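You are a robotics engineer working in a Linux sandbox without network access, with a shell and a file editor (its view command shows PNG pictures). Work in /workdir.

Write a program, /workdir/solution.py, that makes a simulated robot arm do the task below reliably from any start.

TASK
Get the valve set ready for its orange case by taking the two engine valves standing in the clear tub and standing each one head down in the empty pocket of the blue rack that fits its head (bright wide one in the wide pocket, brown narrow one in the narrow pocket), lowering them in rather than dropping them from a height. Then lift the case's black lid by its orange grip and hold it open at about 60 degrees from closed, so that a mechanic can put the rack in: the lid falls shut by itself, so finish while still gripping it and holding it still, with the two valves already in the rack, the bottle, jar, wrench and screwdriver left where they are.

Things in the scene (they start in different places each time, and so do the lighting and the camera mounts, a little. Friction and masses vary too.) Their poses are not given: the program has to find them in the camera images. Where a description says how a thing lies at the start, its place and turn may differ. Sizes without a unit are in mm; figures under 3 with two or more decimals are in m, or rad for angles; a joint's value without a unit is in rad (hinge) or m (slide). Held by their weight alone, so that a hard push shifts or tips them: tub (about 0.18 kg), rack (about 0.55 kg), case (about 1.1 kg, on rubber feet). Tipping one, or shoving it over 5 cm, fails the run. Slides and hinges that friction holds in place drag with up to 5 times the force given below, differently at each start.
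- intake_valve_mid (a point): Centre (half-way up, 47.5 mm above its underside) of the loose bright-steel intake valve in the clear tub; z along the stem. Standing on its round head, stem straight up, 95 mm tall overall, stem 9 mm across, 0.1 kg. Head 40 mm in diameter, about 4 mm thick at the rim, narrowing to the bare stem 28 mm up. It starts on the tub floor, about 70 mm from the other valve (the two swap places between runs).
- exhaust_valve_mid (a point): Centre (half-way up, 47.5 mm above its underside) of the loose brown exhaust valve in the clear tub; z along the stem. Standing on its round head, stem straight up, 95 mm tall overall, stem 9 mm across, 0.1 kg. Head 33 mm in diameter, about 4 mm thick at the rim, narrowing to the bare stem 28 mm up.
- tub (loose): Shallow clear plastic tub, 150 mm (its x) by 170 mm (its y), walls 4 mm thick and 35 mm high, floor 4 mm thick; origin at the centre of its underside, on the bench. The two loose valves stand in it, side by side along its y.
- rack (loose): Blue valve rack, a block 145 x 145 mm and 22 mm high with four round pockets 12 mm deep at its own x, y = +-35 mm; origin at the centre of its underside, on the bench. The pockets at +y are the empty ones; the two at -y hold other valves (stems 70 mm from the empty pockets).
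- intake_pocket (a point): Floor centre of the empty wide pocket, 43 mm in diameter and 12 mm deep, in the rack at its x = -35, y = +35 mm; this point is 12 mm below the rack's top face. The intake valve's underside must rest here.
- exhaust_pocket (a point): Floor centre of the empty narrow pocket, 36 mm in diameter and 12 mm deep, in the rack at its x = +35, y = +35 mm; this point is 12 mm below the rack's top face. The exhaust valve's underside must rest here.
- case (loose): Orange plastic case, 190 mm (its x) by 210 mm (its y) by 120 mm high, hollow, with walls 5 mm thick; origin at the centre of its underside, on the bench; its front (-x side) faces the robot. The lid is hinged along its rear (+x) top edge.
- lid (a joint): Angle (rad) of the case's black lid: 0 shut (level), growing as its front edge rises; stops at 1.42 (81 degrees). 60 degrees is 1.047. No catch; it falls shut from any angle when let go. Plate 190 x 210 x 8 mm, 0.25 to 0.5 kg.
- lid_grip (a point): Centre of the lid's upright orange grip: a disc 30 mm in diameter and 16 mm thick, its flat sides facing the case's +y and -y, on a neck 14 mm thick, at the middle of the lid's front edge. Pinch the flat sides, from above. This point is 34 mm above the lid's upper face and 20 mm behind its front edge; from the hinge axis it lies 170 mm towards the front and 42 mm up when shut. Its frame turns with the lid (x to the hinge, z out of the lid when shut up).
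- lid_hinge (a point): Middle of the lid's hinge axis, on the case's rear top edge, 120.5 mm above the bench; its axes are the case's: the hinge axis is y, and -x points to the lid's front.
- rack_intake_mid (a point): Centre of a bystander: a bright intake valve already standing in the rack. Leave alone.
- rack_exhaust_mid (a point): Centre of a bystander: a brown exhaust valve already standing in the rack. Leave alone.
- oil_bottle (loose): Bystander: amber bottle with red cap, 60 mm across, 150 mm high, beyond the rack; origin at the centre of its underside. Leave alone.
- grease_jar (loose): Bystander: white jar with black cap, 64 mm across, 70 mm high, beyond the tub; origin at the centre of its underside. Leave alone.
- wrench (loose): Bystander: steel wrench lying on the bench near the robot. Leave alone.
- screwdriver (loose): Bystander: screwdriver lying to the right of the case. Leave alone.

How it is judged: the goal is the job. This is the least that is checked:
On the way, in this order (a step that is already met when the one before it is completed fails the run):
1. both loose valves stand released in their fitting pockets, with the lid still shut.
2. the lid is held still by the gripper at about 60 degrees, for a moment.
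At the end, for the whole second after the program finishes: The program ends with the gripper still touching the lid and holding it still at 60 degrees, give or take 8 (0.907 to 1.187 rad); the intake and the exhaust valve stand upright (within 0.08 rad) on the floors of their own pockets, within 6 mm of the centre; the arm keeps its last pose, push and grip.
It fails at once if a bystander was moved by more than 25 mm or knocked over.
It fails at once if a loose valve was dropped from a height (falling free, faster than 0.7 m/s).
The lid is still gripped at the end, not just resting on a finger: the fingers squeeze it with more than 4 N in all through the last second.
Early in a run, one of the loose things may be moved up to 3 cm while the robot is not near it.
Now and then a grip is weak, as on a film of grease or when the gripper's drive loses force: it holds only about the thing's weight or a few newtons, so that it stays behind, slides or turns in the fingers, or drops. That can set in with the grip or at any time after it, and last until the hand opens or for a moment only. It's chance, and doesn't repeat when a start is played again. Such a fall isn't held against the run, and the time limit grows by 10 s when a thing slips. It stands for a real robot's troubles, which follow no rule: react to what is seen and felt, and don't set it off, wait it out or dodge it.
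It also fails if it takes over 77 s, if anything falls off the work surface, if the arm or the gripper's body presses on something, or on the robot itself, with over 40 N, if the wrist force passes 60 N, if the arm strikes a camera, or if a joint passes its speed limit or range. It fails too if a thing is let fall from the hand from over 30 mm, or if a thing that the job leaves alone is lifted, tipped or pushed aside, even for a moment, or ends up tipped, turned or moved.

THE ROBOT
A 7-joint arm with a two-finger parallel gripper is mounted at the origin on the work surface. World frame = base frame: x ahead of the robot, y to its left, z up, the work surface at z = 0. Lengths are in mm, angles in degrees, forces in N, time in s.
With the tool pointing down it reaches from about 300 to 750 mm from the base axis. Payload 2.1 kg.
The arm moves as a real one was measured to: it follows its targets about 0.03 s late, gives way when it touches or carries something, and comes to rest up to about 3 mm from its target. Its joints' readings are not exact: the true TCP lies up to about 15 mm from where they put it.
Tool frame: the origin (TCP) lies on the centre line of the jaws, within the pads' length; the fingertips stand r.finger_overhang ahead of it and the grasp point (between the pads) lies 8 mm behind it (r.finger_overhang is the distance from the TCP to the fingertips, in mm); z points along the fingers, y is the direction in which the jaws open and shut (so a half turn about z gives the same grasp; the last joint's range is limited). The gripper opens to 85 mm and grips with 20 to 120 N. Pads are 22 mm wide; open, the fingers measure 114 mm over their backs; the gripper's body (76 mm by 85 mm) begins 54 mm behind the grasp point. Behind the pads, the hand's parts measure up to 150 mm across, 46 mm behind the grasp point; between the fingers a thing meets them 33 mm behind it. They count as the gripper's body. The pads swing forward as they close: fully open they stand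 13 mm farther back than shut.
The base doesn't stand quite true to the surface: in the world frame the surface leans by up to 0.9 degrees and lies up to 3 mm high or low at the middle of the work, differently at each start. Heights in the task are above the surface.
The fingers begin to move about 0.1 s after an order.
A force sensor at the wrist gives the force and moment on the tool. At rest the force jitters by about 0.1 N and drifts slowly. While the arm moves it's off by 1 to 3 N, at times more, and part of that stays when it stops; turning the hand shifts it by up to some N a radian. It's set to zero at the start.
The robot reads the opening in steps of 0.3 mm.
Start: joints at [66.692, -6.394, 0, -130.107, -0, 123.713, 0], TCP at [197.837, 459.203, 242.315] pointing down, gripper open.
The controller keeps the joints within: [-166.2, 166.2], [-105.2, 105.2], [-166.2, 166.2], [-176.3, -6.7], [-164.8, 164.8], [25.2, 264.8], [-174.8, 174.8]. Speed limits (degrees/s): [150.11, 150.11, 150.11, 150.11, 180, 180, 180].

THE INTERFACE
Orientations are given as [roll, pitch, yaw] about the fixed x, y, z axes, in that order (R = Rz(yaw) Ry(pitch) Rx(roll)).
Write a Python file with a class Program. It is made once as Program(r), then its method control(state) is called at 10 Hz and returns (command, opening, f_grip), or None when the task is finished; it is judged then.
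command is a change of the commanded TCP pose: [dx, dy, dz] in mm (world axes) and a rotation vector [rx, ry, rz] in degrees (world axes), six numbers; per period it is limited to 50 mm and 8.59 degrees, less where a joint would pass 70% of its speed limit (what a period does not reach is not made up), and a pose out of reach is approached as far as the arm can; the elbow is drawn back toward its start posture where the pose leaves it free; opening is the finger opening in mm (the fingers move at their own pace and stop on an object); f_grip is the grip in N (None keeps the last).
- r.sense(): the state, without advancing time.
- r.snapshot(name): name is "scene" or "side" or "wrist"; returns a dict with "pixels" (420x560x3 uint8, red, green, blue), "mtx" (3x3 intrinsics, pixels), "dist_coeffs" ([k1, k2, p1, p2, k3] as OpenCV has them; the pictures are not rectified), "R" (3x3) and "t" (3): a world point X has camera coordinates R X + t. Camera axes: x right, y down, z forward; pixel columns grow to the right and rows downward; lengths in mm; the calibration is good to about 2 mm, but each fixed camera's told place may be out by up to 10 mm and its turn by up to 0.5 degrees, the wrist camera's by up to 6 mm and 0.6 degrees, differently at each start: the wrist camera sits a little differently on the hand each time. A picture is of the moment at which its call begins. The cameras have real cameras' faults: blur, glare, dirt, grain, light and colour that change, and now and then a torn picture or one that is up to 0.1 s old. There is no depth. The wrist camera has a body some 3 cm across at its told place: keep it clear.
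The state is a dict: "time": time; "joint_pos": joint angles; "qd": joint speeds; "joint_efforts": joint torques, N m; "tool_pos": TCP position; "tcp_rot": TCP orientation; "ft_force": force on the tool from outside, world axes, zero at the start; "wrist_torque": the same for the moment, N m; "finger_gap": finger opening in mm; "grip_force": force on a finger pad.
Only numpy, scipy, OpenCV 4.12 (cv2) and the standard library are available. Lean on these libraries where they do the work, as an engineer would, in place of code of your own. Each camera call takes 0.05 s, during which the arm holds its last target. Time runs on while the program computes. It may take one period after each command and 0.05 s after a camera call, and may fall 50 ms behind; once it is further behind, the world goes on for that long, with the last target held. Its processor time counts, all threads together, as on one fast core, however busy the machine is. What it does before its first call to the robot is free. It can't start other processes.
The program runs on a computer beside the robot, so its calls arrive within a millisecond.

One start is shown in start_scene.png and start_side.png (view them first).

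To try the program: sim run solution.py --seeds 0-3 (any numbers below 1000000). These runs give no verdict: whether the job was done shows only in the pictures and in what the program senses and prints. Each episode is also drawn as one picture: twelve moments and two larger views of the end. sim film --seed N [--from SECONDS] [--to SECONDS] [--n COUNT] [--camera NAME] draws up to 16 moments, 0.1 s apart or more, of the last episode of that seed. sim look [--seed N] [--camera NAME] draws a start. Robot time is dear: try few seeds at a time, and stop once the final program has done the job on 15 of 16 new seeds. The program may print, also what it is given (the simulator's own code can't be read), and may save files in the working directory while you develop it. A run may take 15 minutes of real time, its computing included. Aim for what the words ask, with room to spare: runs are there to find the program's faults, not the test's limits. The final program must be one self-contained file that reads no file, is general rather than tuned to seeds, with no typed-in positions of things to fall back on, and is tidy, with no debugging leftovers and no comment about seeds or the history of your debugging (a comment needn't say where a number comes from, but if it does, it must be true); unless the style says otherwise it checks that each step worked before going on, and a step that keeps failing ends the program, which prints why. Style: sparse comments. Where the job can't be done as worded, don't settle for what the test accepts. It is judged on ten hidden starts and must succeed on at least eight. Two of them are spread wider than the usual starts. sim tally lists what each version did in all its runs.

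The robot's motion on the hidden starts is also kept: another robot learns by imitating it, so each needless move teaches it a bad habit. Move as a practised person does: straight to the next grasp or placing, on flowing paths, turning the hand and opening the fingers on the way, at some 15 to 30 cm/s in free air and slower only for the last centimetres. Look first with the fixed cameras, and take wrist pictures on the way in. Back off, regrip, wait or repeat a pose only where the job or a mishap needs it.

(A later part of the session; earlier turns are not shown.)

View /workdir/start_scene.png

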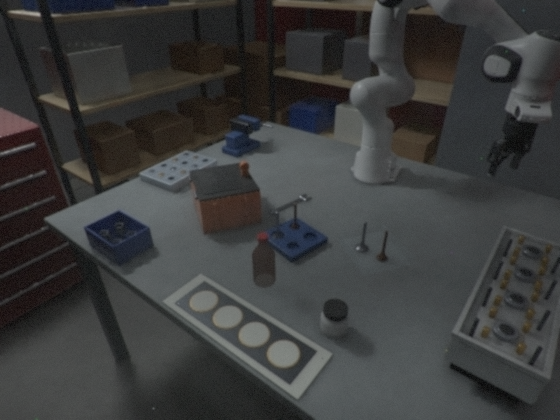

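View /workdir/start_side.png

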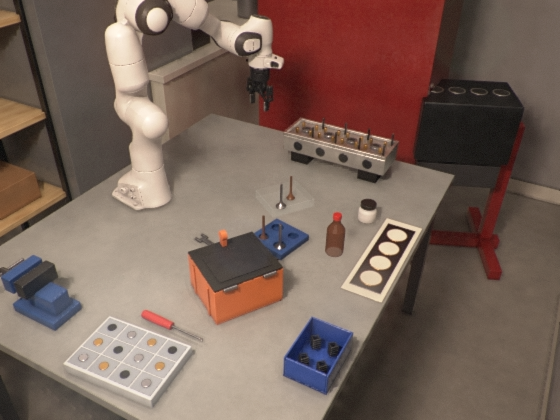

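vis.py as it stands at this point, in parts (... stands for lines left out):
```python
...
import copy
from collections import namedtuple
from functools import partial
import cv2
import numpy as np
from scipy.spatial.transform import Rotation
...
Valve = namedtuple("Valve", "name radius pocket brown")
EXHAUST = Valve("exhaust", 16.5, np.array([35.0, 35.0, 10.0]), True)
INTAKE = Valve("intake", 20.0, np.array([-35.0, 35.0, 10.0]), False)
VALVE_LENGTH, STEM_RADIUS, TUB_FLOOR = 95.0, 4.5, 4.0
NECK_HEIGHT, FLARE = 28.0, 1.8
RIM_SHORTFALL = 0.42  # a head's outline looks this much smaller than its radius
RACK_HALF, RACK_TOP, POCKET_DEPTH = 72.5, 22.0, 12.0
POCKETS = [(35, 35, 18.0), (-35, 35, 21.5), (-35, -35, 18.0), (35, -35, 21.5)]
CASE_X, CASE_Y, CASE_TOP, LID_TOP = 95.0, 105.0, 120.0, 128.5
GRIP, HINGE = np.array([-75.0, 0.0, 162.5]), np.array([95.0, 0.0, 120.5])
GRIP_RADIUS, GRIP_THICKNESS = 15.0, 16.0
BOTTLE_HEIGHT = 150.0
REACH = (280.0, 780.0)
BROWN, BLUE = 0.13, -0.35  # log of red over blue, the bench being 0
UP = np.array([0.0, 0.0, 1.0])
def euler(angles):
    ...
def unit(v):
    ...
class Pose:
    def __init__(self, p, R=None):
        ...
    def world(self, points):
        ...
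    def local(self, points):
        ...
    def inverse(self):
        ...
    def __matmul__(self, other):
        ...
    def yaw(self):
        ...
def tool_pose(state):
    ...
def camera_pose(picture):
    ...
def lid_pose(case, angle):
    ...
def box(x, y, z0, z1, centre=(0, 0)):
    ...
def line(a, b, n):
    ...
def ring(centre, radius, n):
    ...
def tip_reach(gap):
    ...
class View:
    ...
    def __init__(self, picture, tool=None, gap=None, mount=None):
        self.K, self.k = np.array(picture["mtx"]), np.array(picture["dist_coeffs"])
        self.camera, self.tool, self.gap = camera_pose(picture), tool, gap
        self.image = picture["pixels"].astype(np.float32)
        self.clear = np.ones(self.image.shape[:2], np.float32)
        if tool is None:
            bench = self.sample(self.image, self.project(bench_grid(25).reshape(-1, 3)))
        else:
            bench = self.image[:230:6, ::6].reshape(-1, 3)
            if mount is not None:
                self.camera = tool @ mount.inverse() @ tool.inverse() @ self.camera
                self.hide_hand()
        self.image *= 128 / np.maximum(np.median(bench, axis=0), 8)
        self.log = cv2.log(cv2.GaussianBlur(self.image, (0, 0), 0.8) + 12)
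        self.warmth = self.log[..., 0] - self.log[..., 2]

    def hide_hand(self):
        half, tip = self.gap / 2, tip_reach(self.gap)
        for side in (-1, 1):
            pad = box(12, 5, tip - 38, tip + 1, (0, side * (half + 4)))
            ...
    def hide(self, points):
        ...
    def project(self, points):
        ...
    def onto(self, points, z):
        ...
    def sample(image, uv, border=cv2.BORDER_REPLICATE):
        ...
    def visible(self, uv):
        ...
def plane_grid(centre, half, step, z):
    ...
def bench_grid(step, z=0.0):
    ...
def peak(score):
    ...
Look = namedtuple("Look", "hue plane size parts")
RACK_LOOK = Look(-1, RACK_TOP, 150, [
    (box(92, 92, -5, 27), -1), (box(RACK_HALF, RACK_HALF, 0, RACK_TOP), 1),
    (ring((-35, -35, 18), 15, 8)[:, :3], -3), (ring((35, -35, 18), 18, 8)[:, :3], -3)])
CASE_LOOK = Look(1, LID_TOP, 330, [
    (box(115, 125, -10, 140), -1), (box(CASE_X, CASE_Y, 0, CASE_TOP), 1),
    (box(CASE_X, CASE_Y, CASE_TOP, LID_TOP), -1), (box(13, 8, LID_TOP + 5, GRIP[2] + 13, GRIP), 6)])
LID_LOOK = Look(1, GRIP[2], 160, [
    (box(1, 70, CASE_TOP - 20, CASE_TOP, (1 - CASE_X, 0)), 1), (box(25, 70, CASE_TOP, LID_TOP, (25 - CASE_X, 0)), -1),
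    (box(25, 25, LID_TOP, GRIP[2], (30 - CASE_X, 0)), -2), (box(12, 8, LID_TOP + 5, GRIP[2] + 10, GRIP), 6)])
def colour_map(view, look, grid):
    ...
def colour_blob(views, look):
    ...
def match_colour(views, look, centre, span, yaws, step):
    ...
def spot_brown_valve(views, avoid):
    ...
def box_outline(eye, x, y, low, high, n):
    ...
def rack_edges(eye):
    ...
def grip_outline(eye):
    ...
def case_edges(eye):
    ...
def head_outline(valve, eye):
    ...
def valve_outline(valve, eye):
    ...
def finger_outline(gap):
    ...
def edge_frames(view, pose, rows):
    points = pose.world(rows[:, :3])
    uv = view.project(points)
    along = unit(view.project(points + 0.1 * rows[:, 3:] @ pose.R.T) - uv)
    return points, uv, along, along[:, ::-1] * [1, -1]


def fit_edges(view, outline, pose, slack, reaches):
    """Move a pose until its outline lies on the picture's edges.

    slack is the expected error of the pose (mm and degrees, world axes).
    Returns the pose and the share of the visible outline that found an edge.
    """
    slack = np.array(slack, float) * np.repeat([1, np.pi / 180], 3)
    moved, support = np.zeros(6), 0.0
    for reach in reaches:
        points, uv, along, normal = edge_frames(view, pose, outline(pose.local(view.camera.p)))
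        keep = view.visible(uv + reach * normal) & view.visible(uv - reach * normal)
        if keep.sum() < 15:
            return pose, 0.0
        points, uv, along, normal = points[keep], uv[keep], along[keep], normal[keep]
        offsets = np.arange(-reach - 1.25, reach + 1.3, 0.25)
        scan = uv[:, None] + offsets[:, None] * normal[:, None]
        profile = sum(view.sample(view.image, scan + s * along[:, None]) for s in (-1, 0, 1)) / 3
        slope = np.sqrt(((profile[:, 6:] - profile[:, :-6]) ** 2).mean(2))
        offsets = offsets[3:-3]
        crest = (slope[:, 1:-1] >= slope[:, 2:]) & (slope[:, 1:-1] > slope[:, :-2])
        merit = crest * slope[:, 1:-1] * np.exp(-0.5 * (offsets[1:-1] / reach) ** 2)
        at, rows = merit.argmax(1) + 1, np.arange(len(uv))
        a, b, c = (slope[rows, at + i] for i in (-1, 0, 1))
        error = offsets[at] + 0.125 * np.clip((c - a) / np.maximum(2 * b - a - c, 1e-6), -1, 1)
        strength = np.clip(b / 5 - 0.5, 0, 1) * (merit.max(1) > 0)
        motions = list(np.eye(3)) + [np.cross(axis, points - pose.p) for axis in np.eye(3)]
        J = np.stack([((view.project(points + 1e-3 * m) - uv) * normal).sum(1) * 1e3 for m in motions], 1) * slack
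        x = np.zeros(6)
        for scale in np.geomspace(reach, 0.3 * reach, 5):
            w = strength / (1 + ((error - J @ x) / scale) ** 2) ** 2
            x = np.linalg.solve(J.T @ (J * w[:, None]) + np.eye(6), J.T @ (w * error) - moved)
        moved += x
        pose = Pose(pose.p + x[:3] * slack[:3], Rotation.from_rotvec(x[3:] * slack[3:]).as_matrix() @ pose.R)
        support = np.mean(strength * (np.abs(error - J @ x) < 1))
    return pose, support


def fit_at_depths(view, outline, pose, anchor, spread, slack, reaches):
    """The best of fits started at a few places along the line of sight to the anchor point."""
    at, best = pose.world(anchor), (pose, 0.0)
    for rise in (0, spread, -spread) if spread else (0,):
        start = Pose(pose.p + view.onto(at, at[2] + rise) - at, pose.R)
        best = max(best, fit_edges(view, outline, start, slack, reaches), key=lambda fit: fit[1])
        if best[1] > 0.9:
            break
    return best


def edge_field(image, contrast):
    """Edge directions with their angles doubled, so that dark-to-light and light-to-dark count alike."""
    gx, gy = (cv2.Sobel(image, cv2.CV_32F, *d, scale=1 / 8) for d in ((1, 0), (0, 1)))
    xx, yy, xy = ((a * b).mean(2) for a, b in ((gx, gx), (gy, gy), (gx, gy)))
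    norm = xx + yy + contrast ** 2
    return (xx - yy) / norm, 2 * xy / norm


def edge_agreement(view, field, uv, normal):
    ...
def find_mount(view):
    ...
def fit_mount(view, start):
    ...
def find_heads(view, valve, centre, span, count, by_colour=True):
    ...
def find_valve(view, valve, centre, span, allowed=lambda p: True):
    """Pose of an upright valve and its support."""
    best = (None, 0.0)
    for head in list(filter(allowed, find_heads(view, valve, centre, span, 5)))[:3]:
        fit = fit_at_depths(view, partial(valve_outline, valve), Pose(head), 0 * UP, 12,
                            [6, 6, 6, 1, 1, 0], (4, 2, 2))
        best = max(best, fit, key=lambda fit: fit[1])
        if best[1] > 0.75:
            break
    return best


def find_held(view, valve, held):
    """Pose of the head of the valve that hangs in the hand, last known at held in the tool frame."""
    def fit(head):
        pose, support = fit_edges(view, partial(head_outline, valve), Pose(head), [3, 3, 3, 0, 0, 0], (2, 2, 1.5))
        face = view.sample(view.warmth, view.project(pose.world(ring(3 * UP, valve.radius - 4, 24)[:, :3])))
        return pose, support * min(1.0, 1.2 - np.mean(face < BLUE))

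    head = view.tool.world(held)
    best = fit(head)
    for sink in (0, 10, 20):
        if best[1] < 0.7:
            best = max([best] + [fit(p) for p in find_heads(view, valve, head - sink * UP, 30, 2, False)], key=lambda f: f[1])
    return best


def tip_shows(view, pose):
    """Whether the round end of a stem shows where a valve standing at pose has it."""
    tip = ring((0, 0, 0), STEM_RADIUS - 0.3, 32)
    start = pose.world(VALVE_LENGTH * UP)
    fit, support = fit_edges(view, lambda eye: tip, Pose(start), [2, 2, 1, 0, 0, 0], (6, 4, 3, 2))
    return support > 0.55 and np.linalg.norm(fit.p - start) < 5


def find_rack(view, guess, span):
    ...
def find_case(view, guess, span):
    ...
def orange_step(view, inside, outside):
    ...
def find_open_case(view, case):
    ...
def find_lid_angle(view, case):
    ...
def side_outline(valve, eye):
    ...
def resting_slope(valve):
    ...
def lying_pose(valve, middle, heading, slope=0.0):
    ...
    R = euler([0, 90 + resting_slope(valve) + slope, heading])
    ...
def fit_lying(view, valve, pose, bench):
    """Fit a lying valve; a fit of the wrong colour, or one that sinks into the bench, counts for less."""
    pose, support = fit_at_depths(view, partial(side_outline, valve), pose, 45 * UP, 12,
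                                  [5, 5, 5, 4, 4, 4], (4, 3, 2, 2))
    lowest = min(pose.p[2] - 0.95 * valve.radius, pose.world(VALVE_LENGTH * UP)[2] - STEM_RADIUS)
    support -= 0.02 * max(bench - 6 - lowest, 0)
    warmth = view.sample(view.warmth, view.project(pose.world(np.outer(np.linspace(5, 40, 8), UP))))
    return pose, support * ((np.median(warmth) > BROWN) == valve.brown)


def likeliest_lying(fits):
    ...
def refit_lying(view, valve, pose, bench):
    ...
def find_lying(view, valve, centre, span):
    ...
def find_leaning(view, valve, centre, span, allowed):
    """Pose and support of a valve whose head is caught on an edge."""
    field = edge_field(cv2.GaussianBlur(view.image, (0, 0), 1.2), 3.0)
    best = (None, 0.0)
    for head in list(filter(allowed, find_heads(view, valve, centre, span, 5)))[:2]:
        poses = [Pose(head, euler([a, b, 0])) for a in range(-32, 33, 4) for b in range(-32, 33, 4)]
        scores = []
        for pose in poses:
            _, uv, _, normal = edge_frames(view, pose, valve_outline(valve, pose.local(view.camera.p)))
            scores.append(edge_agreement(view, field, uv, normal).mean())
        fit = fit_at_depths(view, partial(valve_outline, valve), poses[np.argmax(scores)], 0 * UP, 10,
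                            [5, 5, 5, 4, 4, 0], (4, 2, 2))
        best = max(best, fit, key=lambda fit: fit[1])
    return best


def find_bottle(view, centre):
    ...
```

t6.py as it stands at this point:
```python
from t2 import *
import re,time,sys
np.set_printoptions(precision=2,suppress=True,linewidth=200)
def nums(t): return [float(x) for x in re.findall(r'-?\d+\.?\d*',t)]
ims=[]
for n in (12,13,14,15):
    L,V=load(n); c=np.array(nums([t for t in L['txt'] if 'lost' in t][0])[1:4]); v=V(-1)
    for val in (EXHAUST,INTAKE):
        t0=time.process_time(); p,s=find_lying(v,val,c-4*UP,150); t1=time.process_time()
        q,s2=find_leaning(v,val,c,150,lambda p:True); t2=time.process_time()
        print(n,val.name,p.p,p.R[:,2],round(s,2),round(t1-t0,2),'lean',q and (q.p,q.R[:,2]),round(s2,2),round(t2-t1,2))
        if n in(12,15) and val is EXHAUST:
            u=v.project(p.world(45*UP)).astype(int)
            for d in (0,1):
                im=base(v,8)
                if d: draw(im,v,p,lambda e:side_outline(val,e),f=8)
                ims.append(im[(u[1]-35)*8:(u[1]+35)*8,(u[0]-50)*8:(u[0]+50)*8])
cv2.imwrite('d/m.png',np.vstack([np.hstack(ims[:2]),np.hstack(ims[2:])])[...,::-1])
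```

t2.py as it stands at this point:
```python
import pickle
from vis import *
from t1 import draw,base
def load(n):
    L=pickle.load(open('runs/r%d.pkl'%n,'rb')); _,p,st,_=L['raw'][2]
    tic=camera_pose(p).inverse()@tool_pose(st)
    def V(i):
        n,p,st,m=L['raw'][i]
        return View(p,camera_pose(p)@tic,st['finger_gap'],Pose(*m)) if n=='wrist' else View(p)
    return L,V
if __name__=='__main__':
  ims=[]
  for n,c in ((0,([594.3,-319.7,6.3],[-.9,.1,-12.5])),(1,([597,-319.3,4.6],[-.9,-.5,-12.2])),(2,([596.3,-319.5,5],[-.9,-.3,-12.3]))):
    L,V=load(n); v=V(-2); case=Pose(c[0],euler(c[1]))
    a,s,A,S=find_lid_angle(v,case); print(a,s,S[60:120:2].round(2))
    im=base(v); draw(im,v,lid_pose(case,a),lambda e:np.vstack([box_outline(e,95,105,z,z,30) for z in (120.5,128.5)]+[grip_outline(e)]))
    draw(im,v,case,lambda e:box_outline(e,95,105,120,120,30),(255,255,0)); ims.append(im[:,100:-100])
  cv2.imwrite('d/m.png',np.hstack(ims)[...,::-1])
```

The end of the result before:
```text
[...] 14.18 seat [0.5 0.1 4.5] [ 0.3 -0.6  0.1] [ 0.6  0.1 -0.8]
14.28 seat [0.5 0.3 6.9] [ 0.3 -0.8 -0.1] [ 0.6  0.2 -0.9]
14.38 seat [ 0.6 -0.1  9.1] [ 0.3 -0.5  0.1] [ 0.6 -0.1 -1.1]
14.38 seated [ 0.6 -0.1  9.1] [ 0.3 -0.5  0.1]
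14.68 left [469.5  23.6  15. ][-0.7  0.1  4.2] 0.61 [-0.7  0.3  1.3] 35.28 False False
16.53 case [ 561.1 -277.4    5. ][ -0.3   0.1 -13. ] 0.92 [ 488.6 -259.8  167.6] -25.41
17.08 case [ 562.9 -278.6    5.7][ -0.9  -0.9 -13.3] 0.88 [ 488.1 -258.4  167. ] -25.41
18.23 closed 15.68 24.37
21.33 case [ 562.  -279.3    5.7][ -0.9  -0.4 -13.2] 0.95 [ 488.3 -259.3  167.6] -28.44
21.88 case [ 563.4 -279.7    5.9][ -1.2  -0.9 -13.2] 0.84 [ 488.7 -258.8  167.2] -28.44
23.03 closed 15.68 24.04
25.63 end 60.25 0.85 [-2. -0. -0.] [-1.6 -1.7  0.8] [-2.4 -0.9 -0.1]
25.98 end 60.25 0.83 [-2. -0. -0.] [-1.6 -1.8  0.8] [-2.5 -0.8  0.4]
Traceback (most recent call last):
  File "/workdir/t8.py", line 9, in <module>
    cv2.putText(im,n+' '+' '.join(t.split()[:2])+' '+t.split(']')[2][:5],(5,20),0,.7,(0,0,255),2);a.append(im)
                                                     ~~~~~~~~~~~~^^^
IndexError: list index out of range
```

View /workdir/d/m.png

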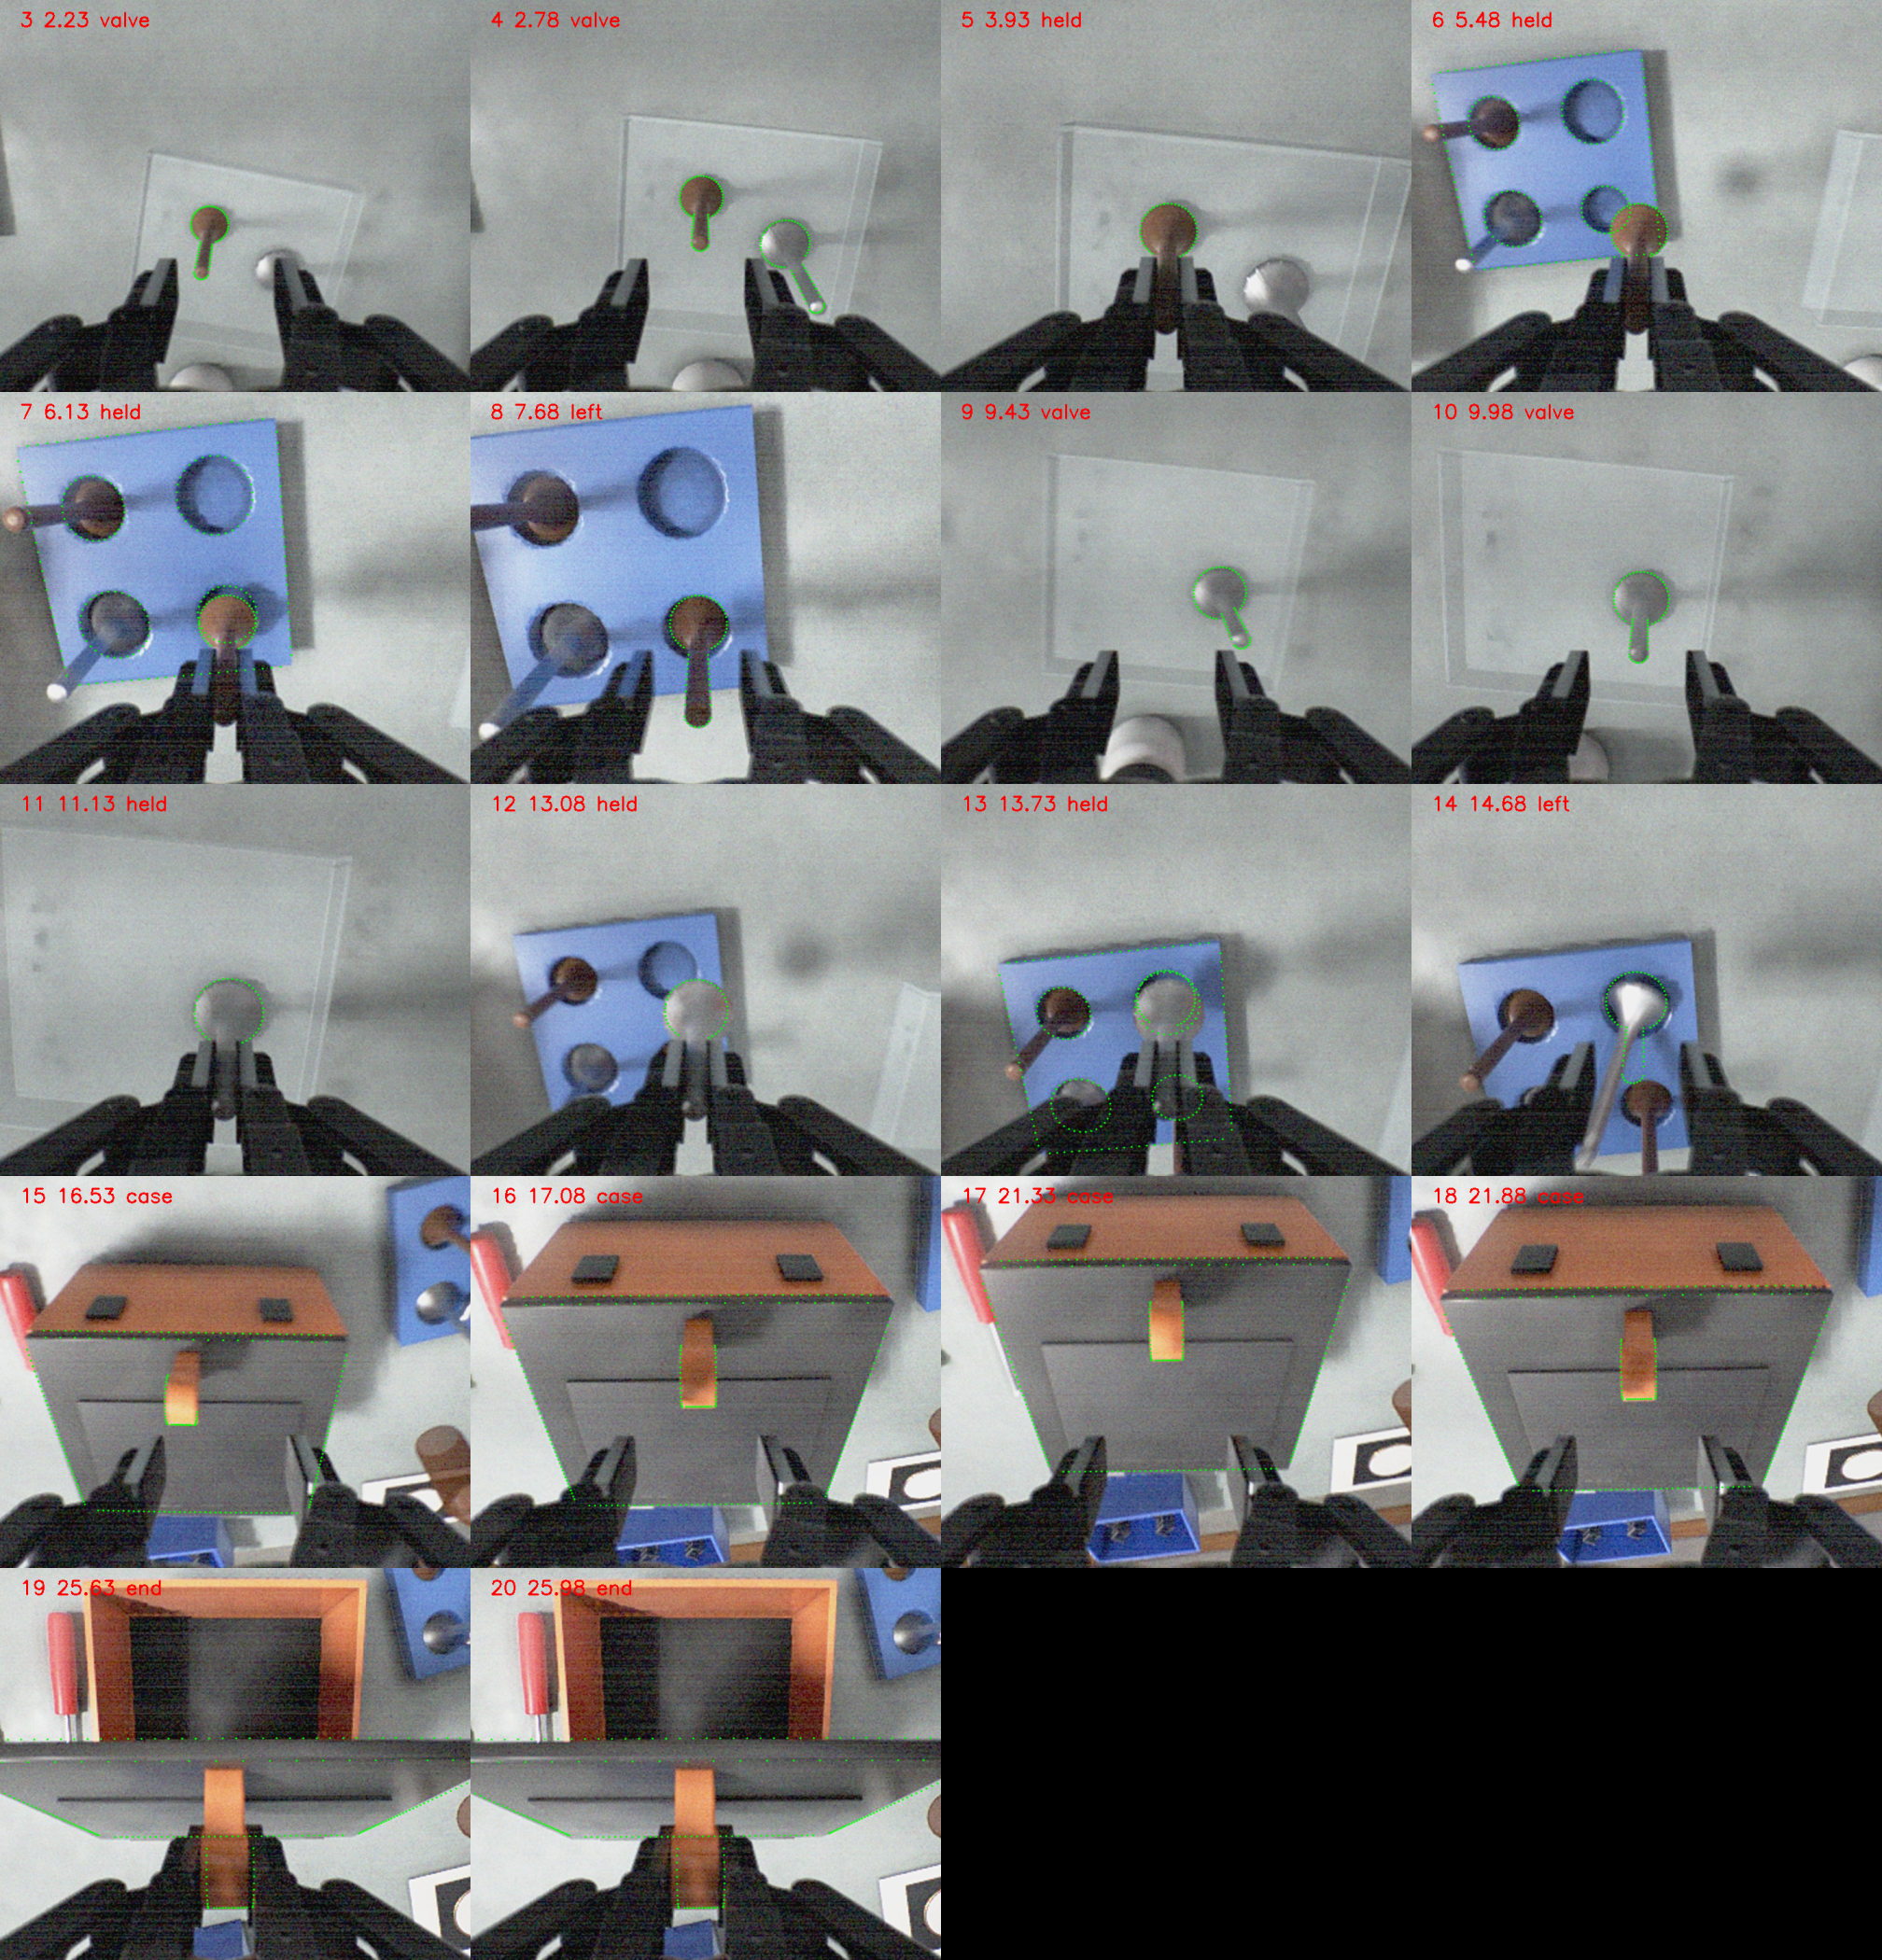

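```bash
cd /workdir; cp vis.py vis_old.py; python3 - <<'E'
s=open('vis.py').read()
def sub(a,b):
    global s
    assert a in s,a
    s=s.replace(a,b)
def rep(a,b,new):
    global s
    i=s.index(a); j=s.index(b,i); s=s[:i]+new+s[j:]
sub('''        self.warmth = self.log[..., 0] - self.log[..., 2]
''','''        self.warmth = self.log[..., 0] - self.log[..., 2]
        colour = cv2.GaussianBlur(cv2.transform(self.image, COLOUR_AXES), (0, 0), 1.0)
        self.image = np.dstack([cv2.transform(self.image, np.full((1, 3), 1 / 3)), colour])
        patch = cv2.blur(self.image[:230, :, 0], (1, 4))
        self.contrast = max(4.0, 5.5 * float(np.median(np.abs(patch[::3, 2:] - patch[::3, :-2]))))
''')
sub("UP = np","COLOUR_AXES = np.array([[0.41, 0, -0.41], [-0.24, 0.48, -0.24]])\nUP = np")
sub("for s in (-1, 0, 1)) / 3","for s in (-2, -1, 0, 1, 2)) / 5")
sub("** 2).mean(2))","** 2).sum(2))")
sub("b / 5 - 0.5","b / view.contrast - 0.5")
sub("((a * b).mean(2) for","((a * b).sum(2) for")
sub("support = np.mean(strength * (np.abs(error - J @ x) < 1))","support = np.mean(strength * (np.abs(error - J @ x) < 1)) * min(keep.mean() / shown, 1)")
sub("def fit_edges(view, outline, pose, slack, reaches):","def fit_edges(view, outline, pose, slack, reaches, shown=0.35):")
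sub("Returns the pose and the share of the visible outline that found an edge.","Returns the pose and its support: the share of the visible outline that found an edge,\n    less if a smaller part than shown is visible.")
sub("anchor, spread, slack, reaches):","anchor, spread, slack, reaches, shown=0.35):")
sub("fit_edges(view, outline, start, slack, reaches)","fit_edges(view, outline, start, slack, reaches, shown)")
sub("[6, 6, 6, 1, 1, 0], (4, 2, 2))","[6, 6, 6, 1, 1, 0], (4, 2, 2), 0.7)")
sub("[5, 5, 5, 4, 4, 4], (4, 3, 2, 2))","[5, 5, 5, 4, 4, 4], (4, 3, 2, 2), 0.7)")
sub("[5, 5, 5, 4, 4, 0], (4, 2, 2))","[5, 5, 5, 4, 4, 0], (4, 2, 2), 0.9)")
rep("def find_held","def tip_shows",'''def fit_head(view, valve, head, depth_slack):
    """Fit a head alone; the rim of an empty pocket, being blue inside, gets no support."""
    pose, support = fit_edges(view, partial(head_outline, valve), Pose(head), [3, 3, depth_slack, 0, 0, 0], (2, 2, 1.5))
    face = view.sample(view.warmth, view.project(pose.world(ring(3 * UP, valve.radius - 4, 24)[:, :3])))
    return pose.p, support * min(1.0, 1.2 - np.mean(face < BLUE))


def find_slid_head(view, valve, head):
    """Best fit to a head that has moved in the fingers from where it was."""
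    starts = [p for sink in (0, 10, 20) for p in find_heads(view, valve, head - sink * UP, 30, 2, False)]
    return max([fit_head(view, valve, p, 3) for p in starts], key=lambda fit: fit[1], default=(head, 0.0))


''')
open('vis.py','w').write(s)
E
cat > t9.py <<'E'
import re,sys,pickle,numpy as np,importlib,glob
import vis,vis_old
np.set_printoptions(precision=2,suppress=True,linewidth=200)
def nums(t): return [float(x) for x in re.findall(r'-?\d+\.?\d*',t)]
res={}
for n in [3,4,6,7,8,9,10,11,19,20,22,23]:
  L=pickle.load(open('runs/r%d.pkl'%n,'rb'))
  for M in (vis_old,vis):
    _,p,st,_=L['raw'][2]; tic=M.camera_pose(p).inverse()@M.tool_pose(st); val=M.EXHAUST; held=None; out=[]
    for t,i,uv in L['pics']:
        k=t.split()[1]; a=nums(t)[1:]; _,p,st,m=L['raw'][i]
        if k not in('valve','other','held','rack','left','case') or len(a)<4: continue
        v=M.View(p,M.camera_pose(p)@tic,st['finger_gap'],M.Pose(*m))
        if k in('valve','other'):
            if a[-1]<.5: continue
            q,s=M.find_valve(v,M.INTAKE if k=='other' else val,np.array(a[:3]),40); held=None; out.append('%s%.2f/%.0f'%(k[0],s,q.p[2]))
        if k=='held':
            if held is None: held=np.array(a[:3])
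            h=v.tool.world(held)
            if M is vis:
                q,s=M.fit_head(v,val,h,3); q2,s2=M.find_slid_head(v,val,h); d=np.linalg.norm(q2-h); dec=M.fit_head(v,val,v.onto(h,h[2]-20),3)[1]
                out.append('h%.2f/%.1f(%.2f%s)'%(s,v.tool.local(q)[2],dec,' !%.2f'%s2 if d>6 else ''))
            else: q,s=M.find_held(v,val,held); out.append('h%.2f/%.1f'%(s,v.tool.local(q.p)[2]))
        if k=='rack':
            head=v.tool.world(held); v.hide(head + np.vstack([M.ring(z * M.UP, val.radius + 1, 16)[:, :3] for z in (0, 4)]))
            q,s=M.find_rack(v,M.Pose(a[:3],M.euler(a[3:6])),0); out.append('r%.2f/%.1f'%(s,q.p[2]))
        if k=='left':
            fl=np.array(a[:3])-a[7:10]; out.append('L%d%d'%(M.tip_shows(v,M.Pose(fl,M.euler(a[3:6]))),M.tip_shows(v,M.Pose(fl+[-9,9,0],M.euler(a[3:6]))))); val=M.INTAKE
        if k=='case':
            q,s=M.find_case(v,M.Pose(a[:3],M.euler(a[3:6])),0); out.append('c%.2f'%s)
    print(n,'c%.1f'%getattr(v,'contrast',0),' '.join(out))
E
python3 t9.py
```

```text
3 c0.0 v1.00/-0 v0.99/4 o0.93/5 h1.00/74.0 h1.00/74.5 r0.91/1.0 h0.97/73.5 r0.87/1.4 L10 v0.75/6 v0.89/3 h1.00/70.9 h0.94/70.9 r0.75/2.3 h1.00/70.3 r0.91/2.1 L00 c0.91 c0.95
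3 c4.0 v1.00/-1 v0.99/3 o0.95/6 h1.00/74.2(0.51) h1.00/74.6(0.56) r0.91/1.0 h0.97/73.8(0.56) r0.83/1.6 L10 v0.76/6 v0.92/10 h1.00/70.9(0.30) h0.96/70.9(0.33) r0.77/2.1 h0.96/70.5(0.25) r0.81/1.9 L00 c0.93 c0.93
4 c0.0 v1.00/7 v0.99/10 o0.94/13 h1.00/71.7 h1.00/71.7 r0.96/8.1 h1.00/71.2 r0.85/8.5 L10 v0.92/12 v0.99/12 h1.00/74.2 h1.00/74.1 r0.96/9.1 h1.00/73.4 r0.83/9.3 L10 c0.20 c0.15 c0.16 c0.16 c0.17 c0.17
4 c4.0 v1.00/6 v0.97/9 o0.95/13 h1.00/71.7(0.53) h1.00/71.8(0.50) r0.94/8.1 h1.00/71.4(0.57) r0.85/8.6 L10 v0.90/12 v0.96/12 h1.00/74.2(0.60) h1.00/74.6(0.61) r0.96/9.0 h1.00/73.5(0.55) r0.82/9.3 L10 c0.22 c0.17 c0.18 c0.18 c0.18 c0.17
6 c0.0 v0.90/0 v0.99/5 o0.94/7 h1.00/71.8 h1.00/72.3 r0.85/8.5 h0.97/71.9 r0.90/8.0 L11 v0.68/16 v0.86/7 h0.95/74.6 h0.88/75.0 r0.90/8.8 h0.94/74.3 r0.87/8.1 L00 c0.66 c0.95
6 c4.9 v0.91/-5 v0.98/5 o0.92/7 h1.00/71.7(0.50) h1.00/72.6(0.55) r0.84/8.7 h0.99/72.3(0.48) r0.90/8.1 L11 v0.68/16 v0.84/7 h0.97/74.6(0.52) h0.89/74.9(0.57) r0.88/8.5 h0.91/74.8(0.35) r0.88/8.1 L00 c0.69 c0.96
7 c0.0 v0.99/4 v0.97/7 o0.88/9 h1.00/72.1 h0.97/72.3 r0.84/8.0 h1.00/72.5 r0.84/8.8 L10 v0.55/11 v0.91/7 h1.00/73.7 h0.95/73.8 r0.35/9.9 h1.00/73.2 r0.76/8.9 h0.81/73.8 r0.71/8.4 L10 c0.69 c0.85
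7 c4.0 v1.00/3 v0.99/7 o0.91/9 h1.00/72.2(0.55) h1.00/72.3(0.53) r0.84/7.8 h0.97/72.8(0.57) r0.82/8.9 L10 v0.63/11 v0.92/7 h1.00/73.8(0.34) h0.95/73.8(0.40) r0.36/9.8 h1.00/73.4(0.43) r0.77/9.0 h0.82/74.1(0.45) r0.72/8.5 L10 c0.70 c0.84
8 c0.0 v1.00/3 v1.00/7 o1.00/9 h1.00/72.9 h1.00/73.3 r0.92/4.2 h0.97/73.3 r0.87/5.5 L10 v0.89/8 v0.89/7 h1.00/76.2 h0.97/76.1 r0.89/4.2 h1.00/76.2 r0.90/5.0 L10 c0.76 c0.84
8 c5.0 v1.00/3 v1.00/7 o1.00/9 h1.00/73.0(0.56) h1.00/73.5(0.56) r0.92/4.1 h0.91/73.8(0.54) r0.86/5.7 L10 v0.90/11 v0.91/7 h1.00/76.2(0.53) h0.97/76.1(0.68) r0.86/4.1 h0.97/76.5(0.47) r0.89/4.9 L11 c0.78 c0.85
9 c0.0 v1.00/5 v0.99/9 o0.96/9 h1.00/72.5 h1.00/72.8 r0.92/7.6 h0.92/72.2 r0.88/8.2 L10 v0.81/11 v0.94/12 h1.00/75.9 h0.97/76.1 r0.85/8.3 h1.00/75.8 r0.45/7.8 h1.00/75.5 r0.82/8.2 h0.75/75.5 r0.84/8.0 L11 c0.96 c0.90
9 c4.9 v1.00/5 v0.99/9 o0.94/9 h1.00/72.6(0.52) h1.00/72.9(0.52) r0.92/7.5 h0.92/72.5(0.53) r0.84/8.3 L10 v0.86/8 v0.96/12 h1.00/76.0(0.48) h0.97/76.3(0.47) r0.86/8.3 h1.00/75.9(0.46) r0.48/7.9 h1.00/75.6(0.38) r0.86/8.2 h0.73/75.6(0.46) r0.85/8.0 L10 c0.96 c0.90
10 c0.0 v0.83/-2 v0.93/6 o0.92/10 h1.00/71.6 h1.00/71.7 r0.66/9.2 h0.88/71.7 r0.82/11.3 L10 v0.66/10 v0.80/7 h1.00/73.5 h1.00/73.1 r0.74/12.4 h0.96/72.8 r0.85/10.3 L10 c0.80 c0.79
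10 c4.0 v0.83/-3 v0.92/6 o0.92/9 h1.00/71.5(0.50) h1.00/71.6(0.58) r0.68/9.4 h0.91/71.6(0.57) r0.82/11.2 L10 v0.71/11 v0.82/10 h1.00/73.5(0.60) h0.97/73.2(0.59) r0.75/12.3 h0.84/73.5(0.66) r0.85/10.4 L10 c0.79 c0.80
11 c0.0 v1.00/6 v0.99/9 o0.97/10 h1.00/72.7 h1.00/73.2 r0.94/8.5 h1.00/72.7 r0.83/8.0 L10 v0.83/20 v0.95/11 h0.99/75.4 h0.85/75.1 r0.82/10.2 h0.97/75.0 r0.73/8.8 L10 c0.78 c0.92
11 c4.8 v1.00/5 v1.00/9 o0.96/10 h1.00/72.7(0.54) h1.00/73.2(0.53) r0.92/8.6 h0.97/73.3(0.57) r0.80/8.1 L10 v0.79/14 v0.95/11 h1.00/75.4(0.44) h0.88/75.1(0.52) r0.82/10.0 h0.89/75.6(0.50) r0.74/8.8 L10 c0.77 c0.92
19 c0.0 v1.00/8 v0.99/14 o0.92/15 h1.00/72.6 h1.00/73.1 r0.88/7.0 h1.00/72.4 r0.94/6.6 L10 v0.86/14 v0.99/15 h1.00/74.6 h1.00/75.0 h0.97/74.0 r0.90/6.8 L10 c0.94 c0.90
19 c5.1 v1.00/8 v0.98/13 o0.93/15 h1.00/72.7(0.51) h1.00/73.2(0.54) r0.88/7.3 h1.00/72.6(0.47) r0.94/6.7 L10 v0.85/14 v0.98/15 h1.00/74.7(0.69) h1.00/75.0(0.62) h0.97/74.3(0.37) r0.84/6.6 L10 c0.94 c0.89
20 c0.0 v1.00/6 v0.99/10 o0.91/13 h1.00/72.4 h1.00/72.2 r0.96/8.3 h1.00/72.1 r0.84/8.6 L10 v0.94/12 v0.97/12 h0.97/74.9 h1.00/74.8 h1.00/74.0 r0.90/9.1 L10 c0.92 c0.93
20 c4.0 v1.00/5 v0.96/9 o0.91/13 h1.00/72.4(0.53) h1.00/72.2(0.47) r0.94/8.2 h1.00/72.7(0.19) r0.83/8.7 L10 v0.92/12 v0.96/12 h1.00/75.0(0.56) h0.97/75.3(0.54) h1.00/74.2(0.56) r0.92/9.1 L10 c0.93 c0.94
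22 c0.0 v1.00/7 v0.99/12 o0.79/-2 h1.00/72.2 h0.90/72.7 r0.91/7.6 h0.95/72.3 r0.92/8.5 L10 v0.80/3 v0.83/9 h0.90/74.7 h0.81/75.2
22 c4.7 v1.00/7 v0.97/12 o0.55/6 h1.00/72.2(0.50) h0.94/72.6(0.58) r0.93/7.5 h0.90/72.7(0.46) r0.90/8.6 L10 v0.82/2 v0.89/13 h0.90/74.8(0.66) h0.87/75.2(0.52)
23 c0.0 v0.97/3 v0.97/5 o0.82/-4 h1.00/72.7 h0.97/73.0 r0.92/5.5 h1.00/72.3 r0.94/4.6 L10 v0.70/15 v0.90/3 h0.77/73.4 h0.71/74.4 h0.82/74.1 r0.90/4.4 L00 c0.91 c0.86 c0.94 c0.81
23 c13.3 v0.99/2 v0.97/4 o0.63/-4 h1.00/72.7(0.53) h0.97/73.6(0.56) r0.90/5.8 h0.91/72.2(0.56) r0.89/4.7 L10 v0.59/10 v0.81/8 h0.68/73.8(0.35) h0.48/74.5(0.39) h0.74/73.8(0.33) r0.86/4.3 L00 c0.86 c0.78 c0.86 c0.78
```

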